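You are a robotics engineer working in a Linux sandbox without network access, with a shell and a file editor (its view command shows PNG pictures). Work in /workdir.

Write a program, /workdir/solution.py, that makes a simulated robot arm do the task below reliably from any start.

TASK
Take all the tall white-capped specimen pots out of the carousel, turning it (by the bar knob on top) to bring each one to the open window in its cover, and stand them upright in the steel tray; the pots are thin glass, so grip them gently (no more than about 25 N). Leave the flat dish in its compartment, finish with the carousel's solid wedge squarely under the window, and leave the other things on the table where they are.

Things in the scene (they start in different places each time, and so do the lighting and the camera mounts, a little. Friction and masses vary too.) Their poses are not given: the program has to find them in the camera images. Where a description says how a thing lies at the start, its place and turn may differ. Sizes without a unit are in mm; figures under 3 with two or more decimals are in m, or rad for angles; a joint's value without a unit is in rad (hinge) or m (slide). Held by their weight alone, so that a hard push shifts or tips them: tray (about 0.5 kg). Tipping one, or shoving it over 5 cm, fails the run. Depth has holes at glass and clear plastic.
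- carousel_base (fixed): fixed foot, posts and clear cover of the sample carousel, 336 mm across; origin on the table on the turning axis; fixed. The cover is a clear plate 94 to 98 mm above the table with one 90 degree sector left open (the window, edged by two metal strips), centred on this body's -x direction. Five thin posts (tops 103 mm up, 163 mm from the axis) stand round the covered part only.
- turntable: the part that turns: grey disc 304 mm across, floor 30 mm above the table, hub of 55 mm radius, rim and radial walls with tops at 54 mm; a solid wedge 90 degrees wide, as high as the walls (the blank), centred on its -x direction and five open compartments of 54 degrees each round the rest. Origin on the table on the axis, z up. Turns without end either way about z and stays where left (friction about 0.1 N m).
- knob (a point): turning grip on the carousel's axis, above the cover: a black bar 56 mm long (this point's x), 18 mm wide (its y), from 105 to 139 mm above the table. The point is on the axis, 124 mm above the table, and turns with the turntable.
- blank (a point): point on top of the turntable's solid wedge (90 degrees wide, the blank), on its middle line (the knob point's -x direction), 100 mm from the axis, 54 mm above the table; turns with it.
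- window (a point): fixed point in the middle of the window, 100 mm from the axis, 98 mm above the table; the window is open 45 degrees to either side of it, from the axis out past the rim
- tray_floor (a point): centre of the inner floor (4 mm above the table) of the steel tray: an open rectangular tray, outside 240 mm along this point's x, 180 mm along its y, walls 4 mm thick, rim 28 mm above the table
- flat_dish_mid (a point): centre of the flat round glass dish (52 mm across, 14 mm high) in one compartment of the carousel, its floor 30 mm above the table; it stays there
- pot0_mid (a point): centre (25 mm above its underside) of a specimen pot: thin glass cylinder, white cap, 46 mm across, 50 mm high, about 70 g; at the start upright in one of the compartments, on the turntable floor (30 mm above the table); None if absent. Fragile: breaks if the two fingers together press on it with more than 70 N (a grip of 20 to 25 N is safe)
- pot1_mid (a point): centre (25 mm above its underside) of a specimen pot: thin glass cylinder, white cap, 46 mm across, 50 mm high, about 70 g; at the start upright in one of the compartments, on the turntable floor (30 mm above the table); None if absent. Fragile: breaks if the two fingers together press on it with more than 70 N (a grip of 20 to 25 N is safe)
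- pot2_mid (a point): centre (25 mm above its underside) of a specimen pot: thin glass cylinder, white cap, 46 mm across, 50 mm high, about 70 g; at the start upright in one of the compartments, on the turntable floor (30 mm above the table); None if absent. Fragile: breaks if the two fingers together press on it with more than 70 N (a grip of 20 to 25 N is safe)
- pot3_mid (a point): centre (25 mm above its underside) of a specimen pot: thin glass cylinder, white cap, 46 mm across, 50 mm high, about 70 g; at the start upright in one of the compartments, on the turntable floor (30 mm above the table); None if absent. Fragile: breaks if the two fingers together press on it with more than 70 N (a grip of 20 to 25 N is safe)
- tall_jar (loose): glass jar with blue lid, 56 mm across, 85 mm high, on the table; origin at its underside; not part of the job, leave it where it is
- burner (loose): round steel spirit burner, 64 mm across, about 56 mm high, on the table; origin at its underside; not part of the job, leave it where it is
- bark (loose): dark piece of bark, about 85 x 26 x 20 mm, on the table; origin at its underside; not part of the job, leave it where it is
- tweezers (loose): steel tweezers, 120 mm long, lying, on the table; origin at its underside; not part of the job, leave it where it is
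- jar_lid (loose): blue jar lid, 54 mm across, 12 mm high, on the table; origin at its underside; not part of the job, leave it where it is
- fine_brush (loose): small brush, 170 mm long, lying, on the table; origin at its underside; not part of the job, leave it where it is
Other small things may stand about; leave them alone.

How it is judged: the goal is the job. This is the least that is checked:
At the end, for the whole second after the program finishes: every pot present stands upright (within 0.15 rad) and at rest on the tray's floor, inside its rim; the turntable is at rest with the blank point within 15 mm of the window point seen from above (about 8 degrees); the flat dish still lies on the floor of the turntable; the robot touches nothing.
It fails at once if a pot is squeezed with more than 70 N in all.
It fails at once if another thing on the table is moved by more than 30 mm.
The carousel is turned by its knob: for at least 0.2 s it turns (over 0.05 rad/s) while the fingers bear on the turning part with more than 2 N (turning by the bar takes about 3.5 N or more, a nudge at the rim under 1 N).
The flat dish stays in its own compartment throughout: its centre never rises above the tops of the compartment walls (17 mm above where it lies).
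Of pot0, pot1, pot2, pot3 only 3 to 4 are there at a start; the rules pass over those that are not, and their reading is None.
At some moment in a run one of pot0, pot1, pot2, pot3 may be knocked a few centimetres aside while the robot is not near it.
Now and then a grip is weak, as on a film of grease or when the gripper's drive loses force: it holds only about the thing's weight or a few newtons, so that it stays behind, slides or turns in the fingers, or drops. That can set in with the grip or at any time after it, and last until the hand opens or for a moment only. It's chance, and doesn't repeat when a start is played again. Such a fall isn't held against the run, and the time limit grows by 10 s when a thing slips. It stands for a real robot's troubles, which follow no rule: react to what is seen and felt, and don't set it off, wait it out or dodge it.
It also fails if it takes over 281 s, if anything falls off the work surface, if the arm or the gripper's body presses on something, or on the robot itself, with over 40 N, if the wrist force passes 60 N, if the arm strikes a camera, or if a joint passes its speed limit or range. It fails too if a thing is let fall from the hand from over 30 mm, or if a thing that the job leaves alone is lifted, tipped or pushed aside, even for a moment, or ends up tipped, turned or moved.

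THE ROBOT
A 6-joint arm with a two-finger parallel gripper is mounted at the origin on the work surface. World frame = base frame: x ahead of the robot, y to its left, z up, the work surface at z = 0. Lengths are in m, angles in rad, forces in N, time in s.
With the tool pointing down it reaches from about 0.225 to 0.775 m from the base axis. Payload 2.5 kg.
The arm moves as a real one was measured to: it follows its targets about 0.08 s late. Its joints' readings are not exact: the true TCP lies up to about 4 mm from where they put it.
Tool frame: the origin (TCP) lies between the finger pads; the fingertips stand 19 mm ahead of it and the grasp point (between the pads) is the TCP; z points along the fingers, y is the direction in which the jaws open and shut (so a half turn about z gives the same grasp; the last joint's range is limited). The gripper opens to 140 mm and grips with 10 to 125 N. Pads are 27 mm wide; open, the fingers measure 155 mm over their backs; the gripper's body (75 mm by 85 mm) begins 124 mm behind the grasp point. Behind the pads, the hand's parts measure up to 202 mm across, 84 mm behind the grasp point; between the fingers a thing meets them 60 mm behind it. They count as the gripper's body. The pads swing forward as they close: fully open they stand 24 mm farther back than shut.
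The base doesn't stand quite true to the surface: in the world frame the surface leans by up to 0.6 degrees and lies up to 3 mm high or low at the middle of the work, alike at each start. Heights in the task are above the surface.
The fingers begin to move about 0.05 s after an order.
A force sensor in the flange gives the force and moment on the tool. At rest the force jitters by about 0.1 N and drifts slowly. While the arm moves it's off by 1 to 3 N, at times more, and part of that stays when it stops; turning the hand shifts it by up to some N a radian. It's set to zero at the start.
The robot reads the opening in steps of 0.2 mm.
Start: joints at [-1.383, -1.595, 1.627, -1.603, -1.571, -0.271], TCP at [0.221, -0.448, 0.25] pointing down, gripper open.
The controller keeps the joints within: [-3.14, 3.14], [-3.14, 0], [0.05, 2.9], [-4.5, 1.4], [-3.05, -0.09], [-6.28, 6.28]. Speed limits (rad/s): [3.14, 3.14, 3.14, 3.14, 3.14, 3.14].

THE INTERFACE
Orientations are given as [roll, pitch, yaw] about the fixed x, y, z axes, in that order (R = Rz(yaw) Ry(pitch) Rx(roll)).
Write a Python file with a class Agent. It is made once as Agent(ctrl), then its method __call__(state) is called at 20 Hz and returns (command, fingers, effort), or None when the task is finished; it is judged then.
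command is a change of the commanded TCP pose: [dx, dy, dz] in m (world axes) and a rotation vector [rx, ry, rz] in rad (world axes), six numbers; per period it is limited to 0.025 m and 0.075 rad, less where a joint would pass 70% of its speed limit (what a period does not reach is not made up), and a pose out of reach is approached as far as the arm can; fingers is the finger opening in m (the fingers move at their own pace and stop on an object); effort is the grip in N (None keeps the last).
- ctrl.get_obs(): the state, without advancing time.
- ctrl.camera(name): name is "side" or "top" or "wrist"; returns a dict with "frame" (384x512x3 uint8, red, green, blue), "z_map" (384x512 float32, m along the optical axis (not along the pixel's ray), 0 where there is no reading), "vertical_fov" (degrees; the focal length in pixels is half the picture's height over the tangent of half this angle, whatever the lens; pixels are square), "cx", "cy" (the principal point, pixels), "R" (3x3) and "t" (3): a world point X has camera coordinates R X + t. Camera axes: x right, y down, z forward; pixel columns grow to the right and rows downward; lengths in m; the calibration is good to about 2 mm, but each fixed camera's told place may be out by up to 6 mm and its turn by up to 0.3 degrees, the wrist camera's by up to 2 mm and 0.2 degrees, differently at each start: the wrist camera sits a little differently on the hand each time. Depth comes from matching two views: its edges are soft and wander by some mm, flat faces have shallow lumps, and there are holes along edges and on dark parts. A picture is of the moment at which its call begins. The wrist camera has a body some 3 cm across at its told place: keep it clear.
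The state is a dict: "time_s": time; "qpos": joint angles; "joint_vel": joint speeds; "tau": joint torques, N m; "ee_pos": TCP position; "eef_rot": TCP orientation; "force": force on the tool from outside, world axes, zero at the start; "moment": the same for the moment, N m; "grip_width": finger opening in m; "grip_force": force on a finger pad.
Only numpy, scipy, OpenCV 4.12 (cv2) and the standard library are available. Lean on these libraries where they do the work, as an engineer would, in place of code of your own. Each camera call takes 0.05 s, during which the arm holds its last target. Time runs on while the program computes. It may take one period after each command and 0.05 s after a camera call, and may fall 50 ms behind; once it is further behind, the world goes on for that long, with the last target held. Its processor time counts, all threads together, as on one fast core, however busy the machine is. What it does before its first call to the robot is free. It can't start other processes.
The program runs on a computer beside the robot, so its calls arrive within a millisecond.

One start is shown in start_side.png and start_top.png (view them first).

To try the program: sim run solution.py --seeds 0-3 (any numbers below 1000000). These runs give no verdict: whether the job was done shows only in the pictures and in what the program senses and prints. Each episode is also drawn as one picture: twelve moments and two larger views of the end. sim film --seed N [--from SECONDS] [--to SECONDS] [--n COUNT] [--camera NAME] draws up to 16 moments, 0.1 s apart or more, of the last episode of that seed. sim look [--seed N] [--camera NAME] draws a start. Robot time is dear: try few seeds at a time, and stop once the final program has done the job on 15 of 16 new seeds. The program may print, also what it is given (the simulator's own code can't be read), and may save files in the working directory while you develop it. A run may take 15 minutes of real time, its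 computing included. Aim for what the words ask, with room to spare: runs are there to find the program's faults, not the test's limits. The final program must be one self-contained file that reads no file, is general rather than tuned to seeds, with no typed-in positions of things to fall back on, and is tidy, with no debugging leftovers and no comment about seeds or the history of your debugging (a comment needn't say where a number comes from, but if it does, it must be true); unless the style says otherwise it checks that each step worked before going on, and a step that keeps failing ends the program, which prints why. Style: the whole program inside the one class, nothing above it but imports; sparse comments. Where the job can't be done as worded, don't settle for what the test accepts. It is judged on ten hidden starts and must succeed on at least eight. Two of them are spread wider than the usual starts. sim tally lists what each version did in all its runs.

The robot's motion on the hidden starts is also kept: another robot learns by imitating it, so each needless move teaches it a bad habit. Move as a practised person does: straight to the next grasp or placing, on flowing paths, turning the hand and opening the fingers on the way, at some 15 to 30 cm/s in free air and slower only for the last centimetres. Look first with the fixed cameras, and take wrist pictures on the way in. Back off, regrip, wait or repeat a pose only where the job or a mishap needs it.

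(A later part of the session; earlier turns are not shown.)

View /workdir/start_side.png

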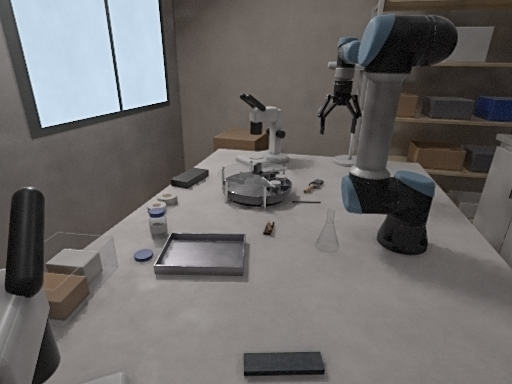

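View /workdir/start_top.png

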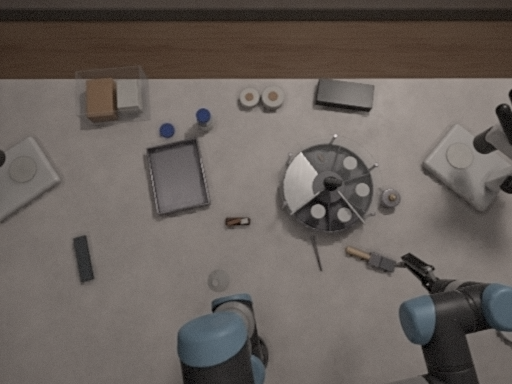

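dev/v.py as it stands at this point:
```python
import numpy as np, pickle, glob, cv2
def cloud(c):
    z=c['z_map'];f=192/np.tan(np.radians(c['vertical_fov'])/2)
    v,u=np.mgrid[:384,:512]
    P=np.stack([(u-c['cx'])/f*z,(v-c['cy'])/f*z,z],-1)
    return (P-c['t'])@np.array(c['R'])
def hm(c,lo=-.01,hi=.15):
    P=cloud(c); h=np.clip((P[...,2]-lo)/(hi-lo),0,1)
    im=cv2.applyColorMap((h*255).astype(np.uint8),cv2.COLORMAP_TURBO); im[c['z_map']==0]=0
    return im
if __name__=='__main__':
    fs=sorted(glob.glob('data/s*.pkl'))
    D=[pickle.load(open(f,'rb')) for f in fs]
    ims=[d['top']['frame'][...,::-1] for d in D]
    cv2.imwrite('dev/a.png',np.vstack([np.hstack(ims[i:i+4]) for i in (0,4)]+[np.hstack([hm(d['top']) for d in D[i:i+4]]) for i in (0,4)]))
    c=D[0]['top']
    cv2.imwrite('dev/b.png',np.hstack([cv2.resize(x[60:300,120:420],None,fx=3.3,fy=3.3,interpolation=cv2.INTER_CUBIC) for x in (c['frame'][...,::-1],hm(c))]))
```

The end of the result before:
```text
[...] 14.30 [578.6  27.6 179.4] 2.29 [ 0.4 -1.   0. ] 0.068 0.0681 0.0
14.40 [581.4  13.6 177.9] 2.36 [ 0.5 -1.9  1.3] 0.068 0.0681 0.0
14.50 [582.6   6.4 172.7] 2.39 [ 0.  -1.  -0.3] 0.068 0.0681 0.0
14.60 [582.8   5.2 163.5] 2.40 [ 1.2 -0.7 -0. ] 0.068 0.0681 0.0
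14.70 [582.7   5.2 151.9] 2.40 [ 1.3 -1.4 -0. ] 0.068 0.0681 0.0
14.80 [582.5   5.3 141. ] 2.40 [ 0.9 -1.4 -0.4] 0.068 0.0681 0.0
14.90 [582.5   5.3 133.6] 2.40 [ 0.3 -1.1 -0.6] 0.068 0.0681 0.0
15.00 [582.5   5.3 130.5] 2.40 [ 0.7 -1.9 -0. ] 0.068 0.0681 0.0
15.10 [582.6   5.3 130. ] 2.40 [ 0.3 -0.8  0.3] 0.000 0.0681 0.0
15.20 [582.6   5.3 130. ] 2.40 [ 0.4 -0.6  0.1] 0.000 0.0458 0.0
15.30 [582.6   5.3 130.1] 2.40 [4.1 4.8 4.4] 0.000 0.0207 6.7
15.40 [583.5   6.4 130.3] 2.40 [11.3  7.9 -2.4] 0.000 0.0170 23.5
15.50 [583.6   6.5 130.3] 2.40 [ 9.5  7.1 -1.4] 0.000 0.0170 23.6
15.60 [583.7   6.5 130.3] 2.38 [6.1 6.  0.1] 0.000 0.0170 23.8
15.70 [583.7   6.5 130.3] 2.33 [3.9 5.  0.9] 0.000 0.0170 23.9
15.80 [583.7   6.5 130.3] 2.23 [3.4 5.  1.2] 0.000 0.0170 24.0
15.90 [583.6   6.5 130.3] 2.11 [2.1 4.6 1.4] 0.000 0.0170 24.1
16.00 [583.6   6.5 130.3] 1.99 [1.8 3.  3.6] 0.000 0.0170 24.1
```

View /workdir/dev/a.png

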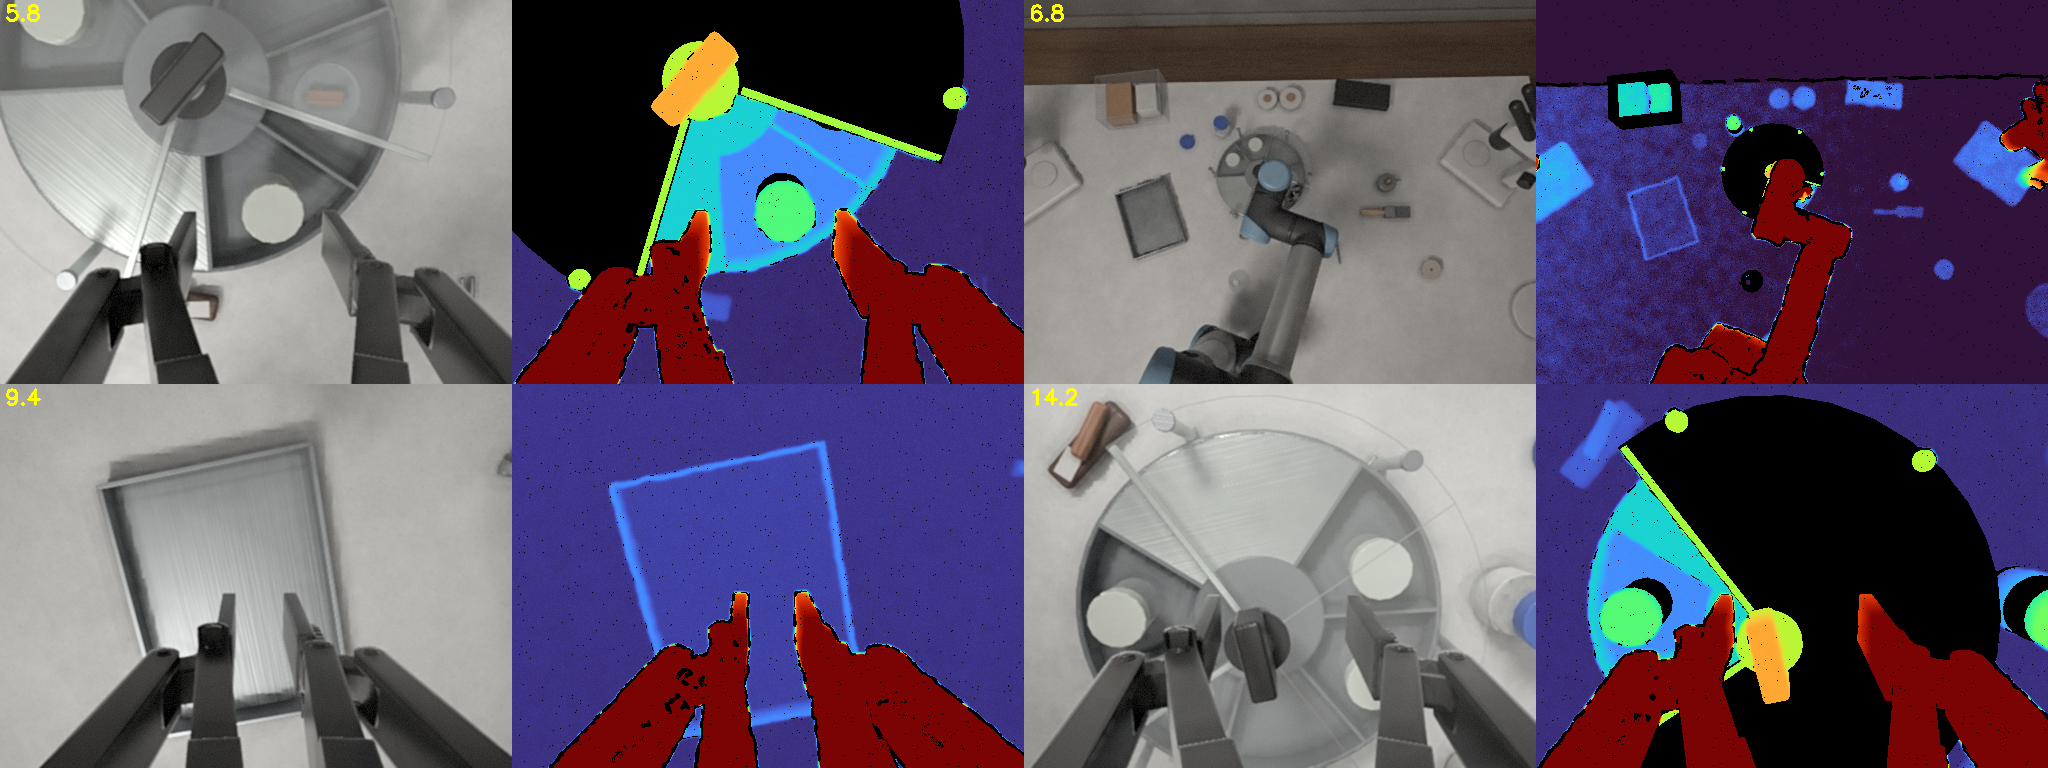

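```bash
cd /workdir; cat > dev/drop.py <<'E'
exec(open('/workdir/dev/rec.py').read())
Rec=Agent
class Agent(Rec):
    n=0
    def _place(s):
        xy=s._free_slot()
        arrive=s._travel(xy,s.goal[3],s.CRUISE)
        fr=[.33,.48,.62,.85][(s.n)%4]+np.random.default_rng().uniform(-.06,.06); s.n+=1
        yield from s._until(s._now()+fr*(arrive-s._now()))
        s.fingers=s.OPEN
        yield; yield
        p=s.pose.copy(); print('drop',s.state['time_s'],p)
        yield from s._until(s._now()+.3)
        yield from s._until(s._end())
        s._stroke(xy=p[:2]); yield from s._until(s._end()+.3)
        s._picture('wrist')
E
sim run dev/drop.py --seeds 2-4 | grep -v bay
```

```text
seed 2: ran (44.75 s)
  peaks (forces smoothed over 0.04 s; joint_speed as a share of its limit): {'wrist_N': 9.62, 'joint_speed': 0.42}
  printed:
    LOG 15602_6041
    tray 2.2943739891052246 684
    [ 0.58637449 -0.04658945] [160. 180.] [0.57103924 0.32942556 0.0259927 ] [0, 1, 2, 4]
    pot [-10.9  -2.2  76.3]
    drop 4.25 [ 0.48567832  0.00557451  0.17593755 -0.69906585  0.        ]
    knob [-14.1  -1.6  -3.3] [0.0174 0.0549] -1.6
    pot [ 3.   2.5 79.9]
    drop 14.75 [0.54219628 0.17675918 0.17246251 0.00093415 0.        ]
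    knob [-0.2  0.1  0.2] [0.0548 0.0174] -0.8
    pot [ 3.9  0.2 79.8]
    drop 25.0 [0.56974088 0.25082034 0.17268168 2.4425268  0.        ]
    knob [ 1.5 -1.  -0.1] [0.0552 0.0179] 0.6
    pot [-3.4 -1.1 80. ]
    drop 36.7 [0.60740144 0.35527298 0.1726377  3.1425268  0.        ]
    knob [-0.4 -0.   0. ] [0.055  0.0182] -0.4
    knob [-1.2  1.2 -0.2] [0.0161 0.055 ] 0.2
    final 0.18907165527340095
seed 3: ran (47.95 s)
  peaks (forces smoothed over 0.04 s; joint_speed as a share of its limit): {'wrist_N': 5.82, 'joint_speed': 0.49}
  printed:
    LOG 15602_6042
    tray 1.9513123035430908 635
    [ 0.49430994 -0.23105625] [182. 245.] [0.46599317 0.21289945 2.98725122] [0, 1, 2, 3]
    pot [-4.8  2.2 77.6]
    drop 3.5 [ 0.40333851 -0.18259405  0.17089561 -0.31509341  0.        ]
    knob [-6.6  4.2 -1.6] [0.0554 0.018 ] -1.6
    pot [ 1.6 -2.3 79.5]
    drop 15.6 [ 0.43186155 -0.05453029  0.16925678 -0.31509341  0.        ]
    knob [-0.3  0.3 -0. ] [0.0178 0.0555] 0.3
    pot [-1.9 -3.4 79.6]
    drop 28.25 [0.47877809 0.10180636 0.16920764 0.05490392 0.        ]
    knob [0.7 0.4 0.1] [0.0541 0.0177] 0.1
    pot [-3.9 -2.  79.7]
    drop 38.95 [ 0.50427953  0.19346428  0.16930438 -0.31509341  0.        ]
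    knob [0.2 0.  0. ] [0.0181 0.0561] -0.5
    knob [-0.7 -0.4 -0.1] [0.0549 0.0175] -1.0
    final -1.0197286009788407
seed 4: ran (46.45 s)
  peaks (forces smoothed over 0.04 s; joint_speed as a share of its limit): {'wrist_N': 16.3, 'joint_speed': 0.49}
  printed:
    LOG 15602_6044
    tray 2.113893985748291 654
    [ 0.54898258 -0.12995009] [152. 221.] [ 0.56557289  0.27484635 -0.01517722] [1, 2, 3, 4]
    knob [ 1.2  0.6 -4. ] [0.0559 0.0172] -0.1
    pot [ 0.6 -3.  79.8]
    drop 7.1 [ 0.48870616 -0.01272456  0.16956808 -0.13869219  0.        ]
    knob [4.7 2.3 0.1] [0.0466 0.0182] 0.6
    pot [-7.4 -5.8 79.8]
    drop 17.5 [ 0.52537416  0.0878097   0.16967036 -0.48869219  0.        ]
    knob [-4.3 -3.   0.3] [0.018 0.055] 0.2
    pot [-6.  -2.2 79.4]
    drop 27.65 [ 0.55080669  0.14890621  0.16993915 -0.83869219  0.        ]
    knob [-0.2 -0.   0.2] [0.0175 0.056 ] -0.3
    pot [-3.4  0.6 79.3]
    drop 38.35 [ 0.60636882  0.27503935  0.17010687 -3.28028484  0.        ]
    knob [ 0.1 -0.4  0. ] [0.0557 0.018 ] 1.1
    knob [-0.7  0.7 -0.2] [0.0176 0.0555] 0.1
    final 0.09024429321288571
seed 2 drawn, picture: /workdir/pics/film_14_2.png
seed 3 drawn, picture: /workdir/pics/film_14_3.png
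seed 4 drawn, picture: /workdir/pics/film_14_4.png
3 run
```

```bash
cd /workdir; cat > dev/v3.py <<'E'
import pickle,sys,numpy as np,cv2
from v import hm
ims=[];tops=[]
for n in sys.argv[1:]:
    log,pics=pickle.load(open('logs/%s.pkl'%n,'rb'))
    for i,(nm,st,c) in enumerate(pics):
        if i>1 and pics[i-1][0]=='top' and nm=='wrist': ims+=[c['frame'][...,::-1],hm(c,-.01,.2)]
    c=pics[-1][2]; tops+=[c['frame'][...,::-1],hm(c,-.01,.2)]
ims+=tops
while len(ims)%6: ims.append(ims[0]*0)
cv2.imwrite('dev/a.png',np.vstack([np.hstack(ims[i:i+6]) for i in range(0,len(ims),6)]))
E
python3 dev/v3.py 15602_6041 15602_6042 15602_6044
```

View /workdir/dev/a.png

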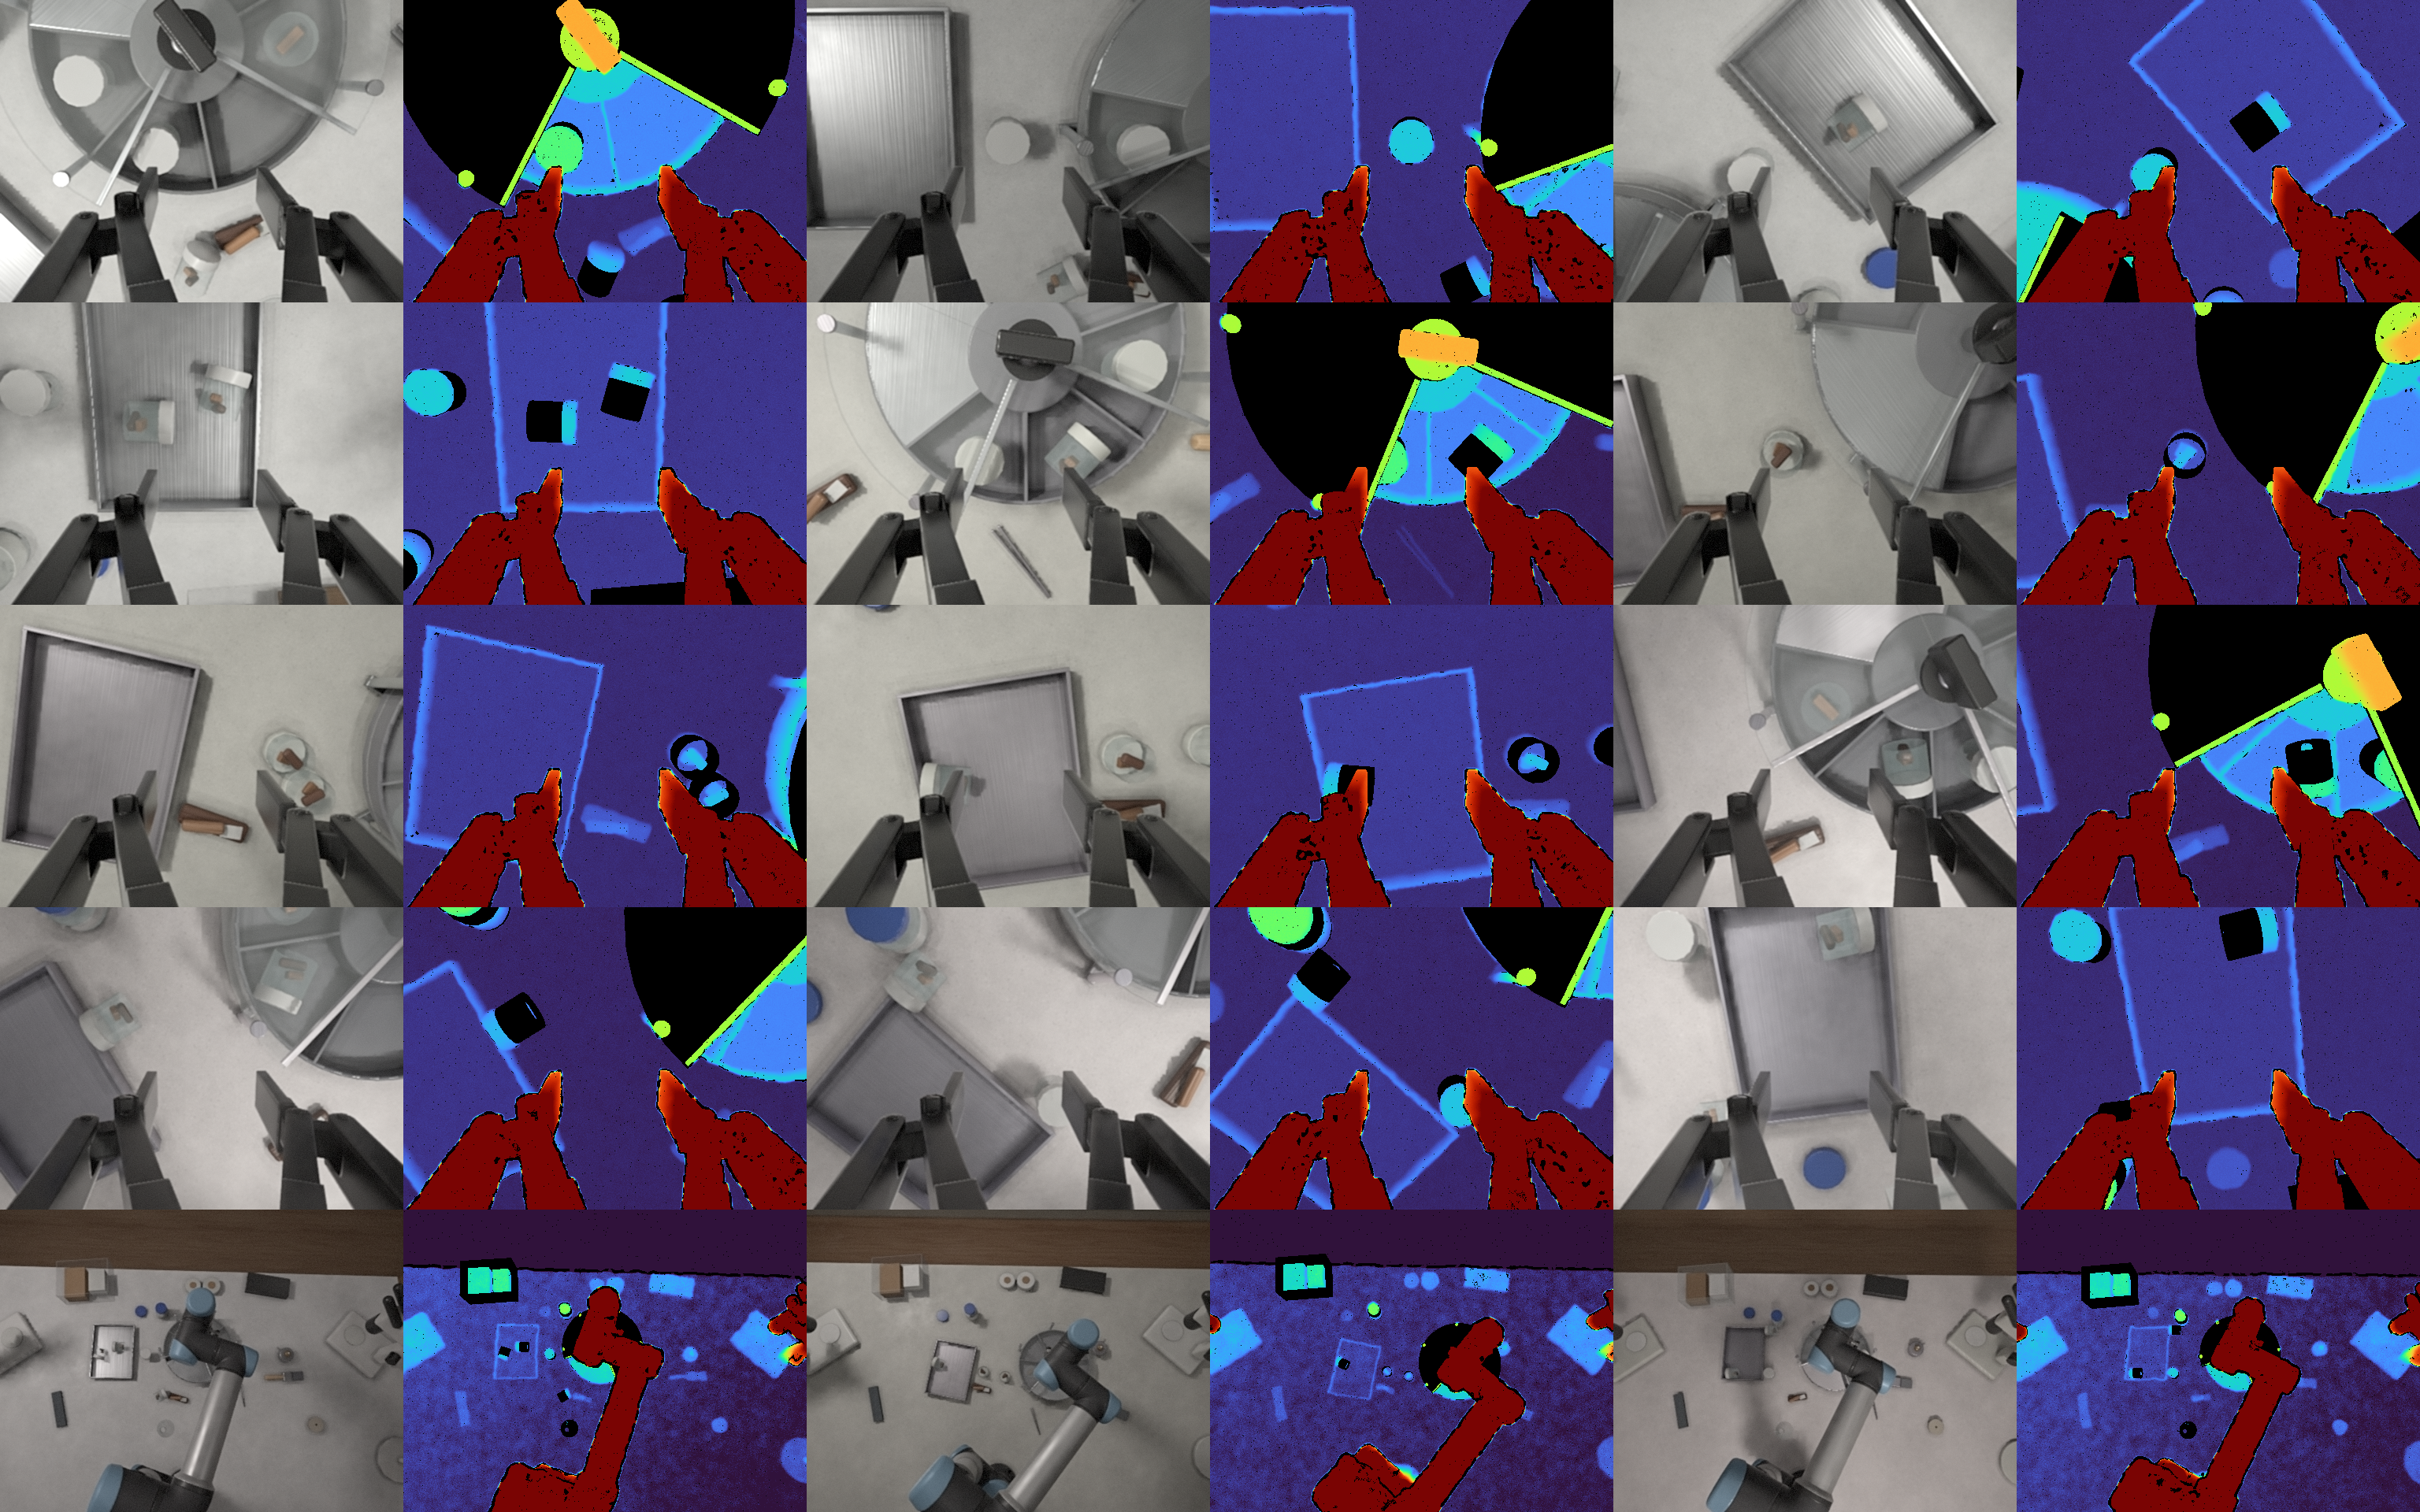

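```bash
cd /workdir; cat > dev/drop.py <<'E'
exec(open('/workdir/dev/rec.py').read())
Rec=Agent
class Agent(Rec):
    n=0
    def _place(s):
        lane=[-.085,.085,-.03,.03][s.n]; h=[.064,.064,.04,.04][s.n]; s.n+=1
        a,b=s._from_tray(np.array([[lane,-.09],[lane,.09]]))
        t=s._travel(a,s.goal[3],s.CRUISE)
        s._stroke(z=s._ground(a)+h+.047,start=t-.2)
        yield from s._until(s._end())
        t=s._stroke(xy=b)
        yield from s._until(s._now()+.3)
        s.fingers=.049
        yield from s._until(s._now()+.2)
        s.fingers=s.OPEN
        s._stroke(z=.19)
        yield from s._until(s._end())
        s._picture('wrist')
E
sim run dev/drop.py --seeds 5,7 | grep -v bay
```

```text
seed 5: ran (40.4 s)
  peaks (forces smoothed over 0.04 s; joint_speed as a share of its limit): {'wrist_N': 11.14, 'joint_speed': 0.4}
  printed:
    LOG 15827_10824
    tray 2.382611036300659 719
    [ 0.57940913 -0.05020359] [164. 187.] [0.50035515 0.37518027 0.23764172] [0, 2, 3]
    knob [-1.  -0.8 -3. ] [0.0543 0.0176] -0.3
    pot [-1.6 -4.5 80. ]
    knob [-0.1 -0.3  0.3] [0.0177 0.0554] -0.4
    pot [-4.5 -4.7 79.7]
    knob [-1.4 -1.1  0.3] [0.0181 0.0556] -0.1
    pot [-0.2  2.2 79.5]
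    knob [-0.4  3.5 -0.3] [0.0179 0.0559] -0.7
    knob [-2.3 -0.9  0.1] [0.0175 0.0554] 0.1
    final 0.0871200561523681
seed 7: ran (49.85 s)
  peaks (forces smoothed over 0.04 s; joint_speed as a share of its limit): {'wrist_N': 12.6, 'joint_speed': 0.45}
  printed:
    LOG 15827_10825
    tray 2.2657766342163086 653
    [ 0.51264235 -0.16781207] [168. 459.] [0.49024657 0.22628805 3.04285551] [0, 2, 3, 4]
    knob [-2.9  2.4 -2.6] [0.018  0.0555] -0.6
    pot [-1.  -4.1 80.3]
    knob [ 0.  -0.7  0.5] [0.0552 0.018 ] 0.3
    pot [ 0.7  0.8 79.6]
    knob [-0.3  0.4 -0.2] [0.0178 0.0551] 0.9
    pot [-1.2 -0.9 80.1]
    knob [-0.3  0.6  0.1] [0.0178 0.0548] -0.2
    pot [-3.6  0.9 79.7]
    knob [-0.9 -1.2  0. ] [0.0181 0.0554] -0.3
    knob [ 0.6 -0.5 -0.1] [0.0176 0.0549] 0.1
    final 0.129852294921861
seed 5 drawn, picture: /workdir/pics/film_16_5.png
seed 7 drawn, picture: /workdir/pics/film_16_7.png
2 run
```

```bash
cd /workdir; python3 dev/v3.py 15827_10824 15827_10825
```

View /workdir/dev/a.png

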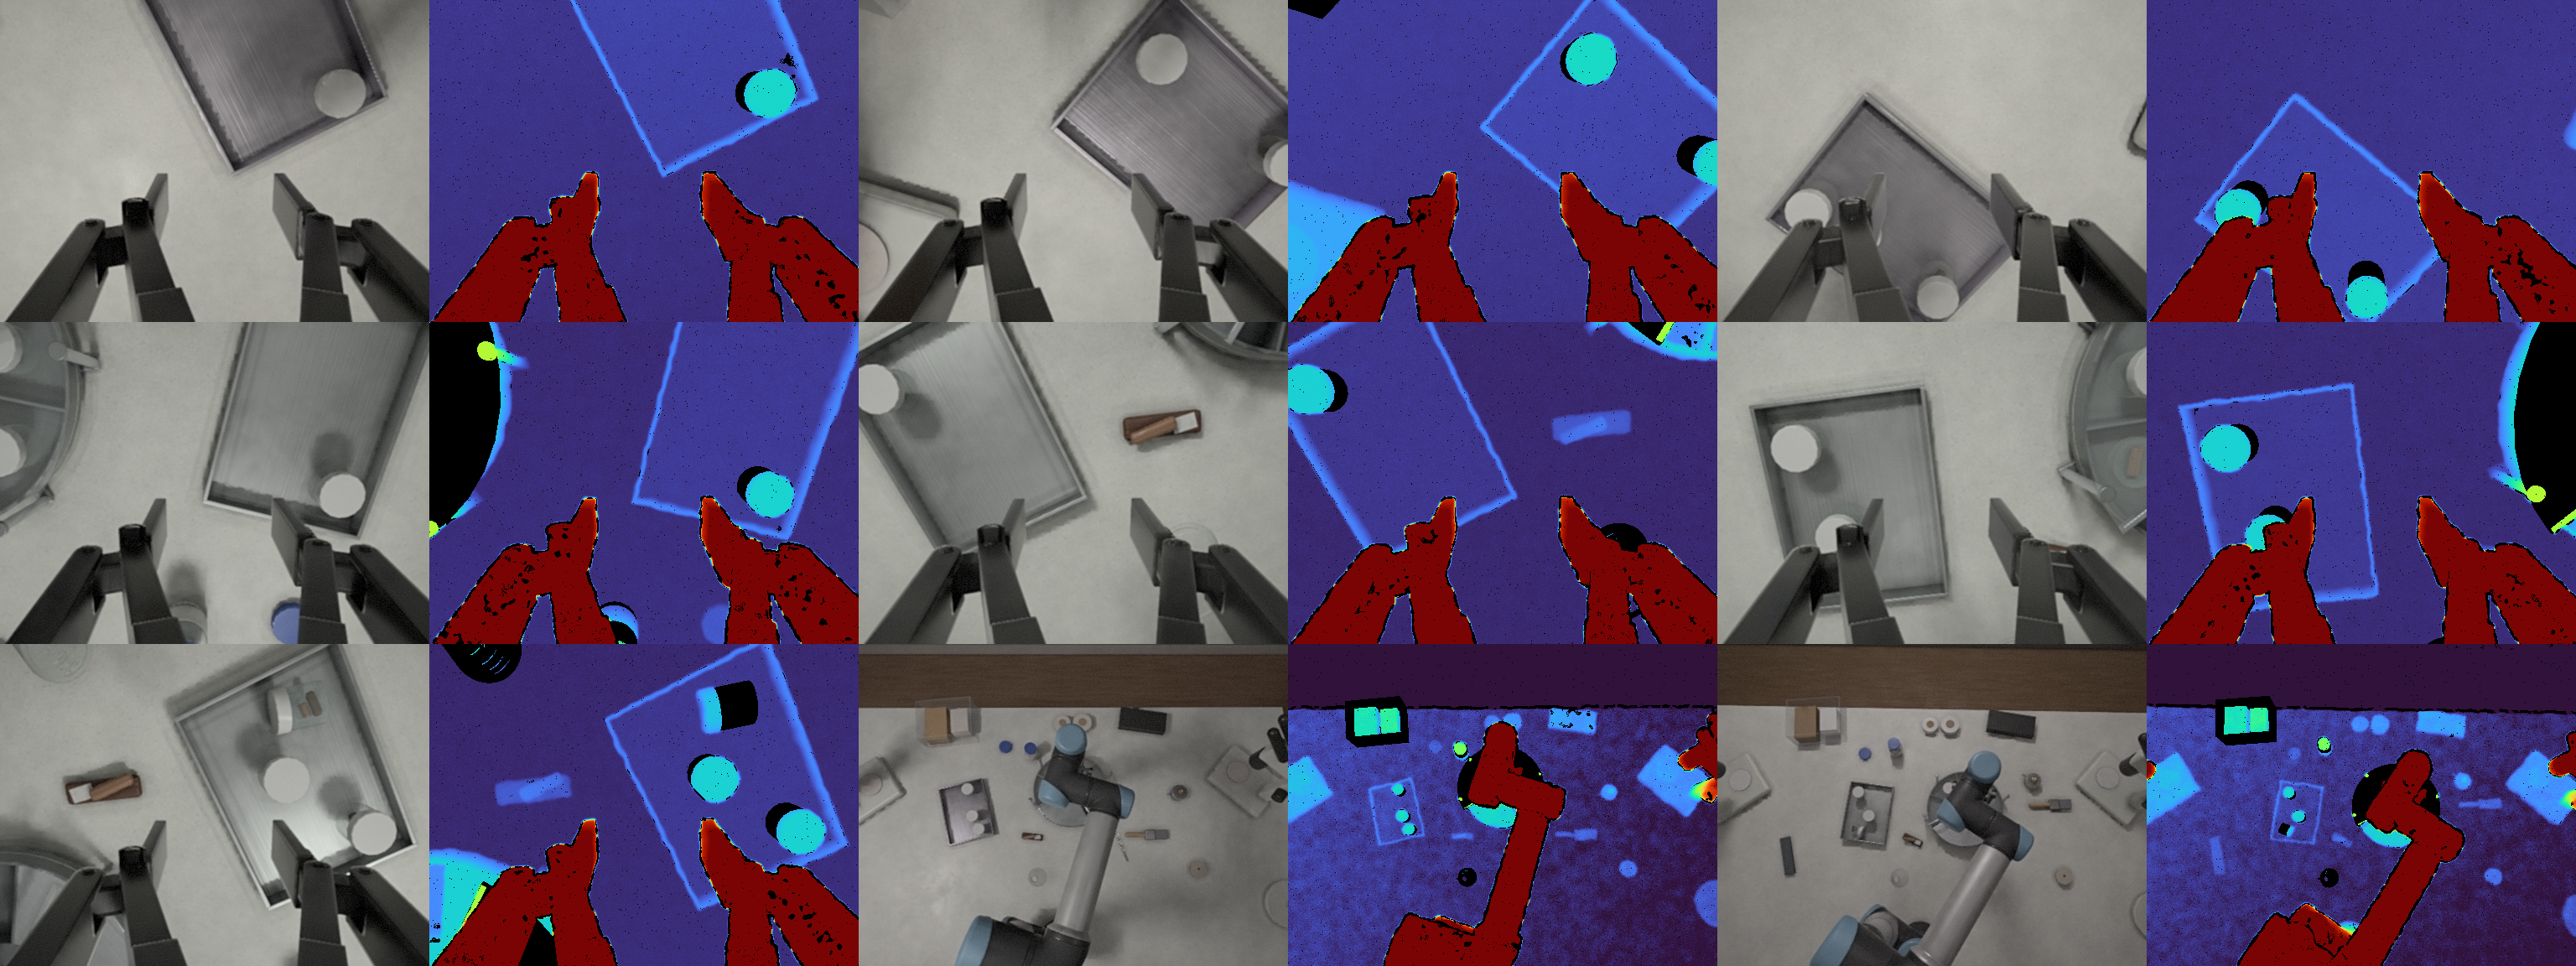

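```bash
cd /workdir; cat > dev/h.py <<'E'
import pickle,numpy as np,cv2
from v import cloud
from scipy.spatial.transform import Rotation as Ro
log,pics=pickle.load(open('logs/15827_10825.pkl','rb'))
n,st,c=[p for p in pics if p[0]=='wrist'][-2]
P=cloud(c)[c['z_map']>0];T=(P-st['ee_pos'])@Ro.from_euler('xyz',st['eef_rot']).as_matrix()
print(st['grip_width'])
for z in np.arange(.02,-.12,-.01):
    q=T[(abs(T[:,2]-z)<.003)&(T[:,0]>-.03)]
    if len(q)>20: print(round(z,3),len(q),np.percentile(abs(q[:,1]),[2,98]).round(4),np.percentile(q[:,0],[2,98]).round(4))
log,pics=pickle.load(open('logs/15602_6041.pkl','rb'))
W=[c for i,(nm,st,c) in enumerate(pics) if i>1 and pics[i-1][0]=='top' and nm=='wrist']
c=W[3]
from v import hm
cv2.imwrite('dev/a.png',np.hstack([cv2.resize(x[60:220,130:340],None,fx=4,fy=4) for x in (c['frame'][...,::-1],hm(c,0,.06))]))
P=cloud(c);m=(c['z_map']>0)&(P[...,2]>.04);m[:110]=0;m[200:]=0;m[:,:150]=0;m[:,240:]=0
print(cv2.minAreaRect(P[m][:,:2].astype('f4')),P[m][:,2].max())
E
python3 dev/h.py
```

View /workdir/dev/a.png

```text
0.06808
0.02 22 [0.0359 0.0982] [-0.0265  0.0105]
0.01 236 [0.0329 0.0426] [-0.0124  0.0135]
0.0 277 [0.033  0.0418] [-0.0122  0.0134]
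-0.01 294 [0.033  0.0422] [-0.0119  0.0136]
-0.02 369 [0.0329 0.0421] [-0.0111  0.0136]
-0.03 465 [0.0329 0.0461] [-0.0114  0.0134]
-0.04 492 [0.0328 0.0669] [-0.0117  0.0133]
-0.05 829 [0.0329 0.05  ] [-0.0121  0.0179]
-0.06 1202 [0.0331 0.0641] [0.0021 0.0183]
-0.07 2635 [0.0318 0.0636] [-0.0108  0.0124]
-0.08 1930 [0.0288 0.064 ] [-0.0115  0.0124]
-0.09 2755 [0.0261 0.0633] [-0.0107  0.0124]
-0.1 3121 [0.0228 0.0628] [-0.006   0.0123]
-0.11 3119 [0.0201 0.0624] [0.0016 0.0125]
((0.5820435881614685, 0.31749871373176575), (0.013611768372356892, 0.039166927337646484), 88.09237670898438) 0.051640205801753006
```

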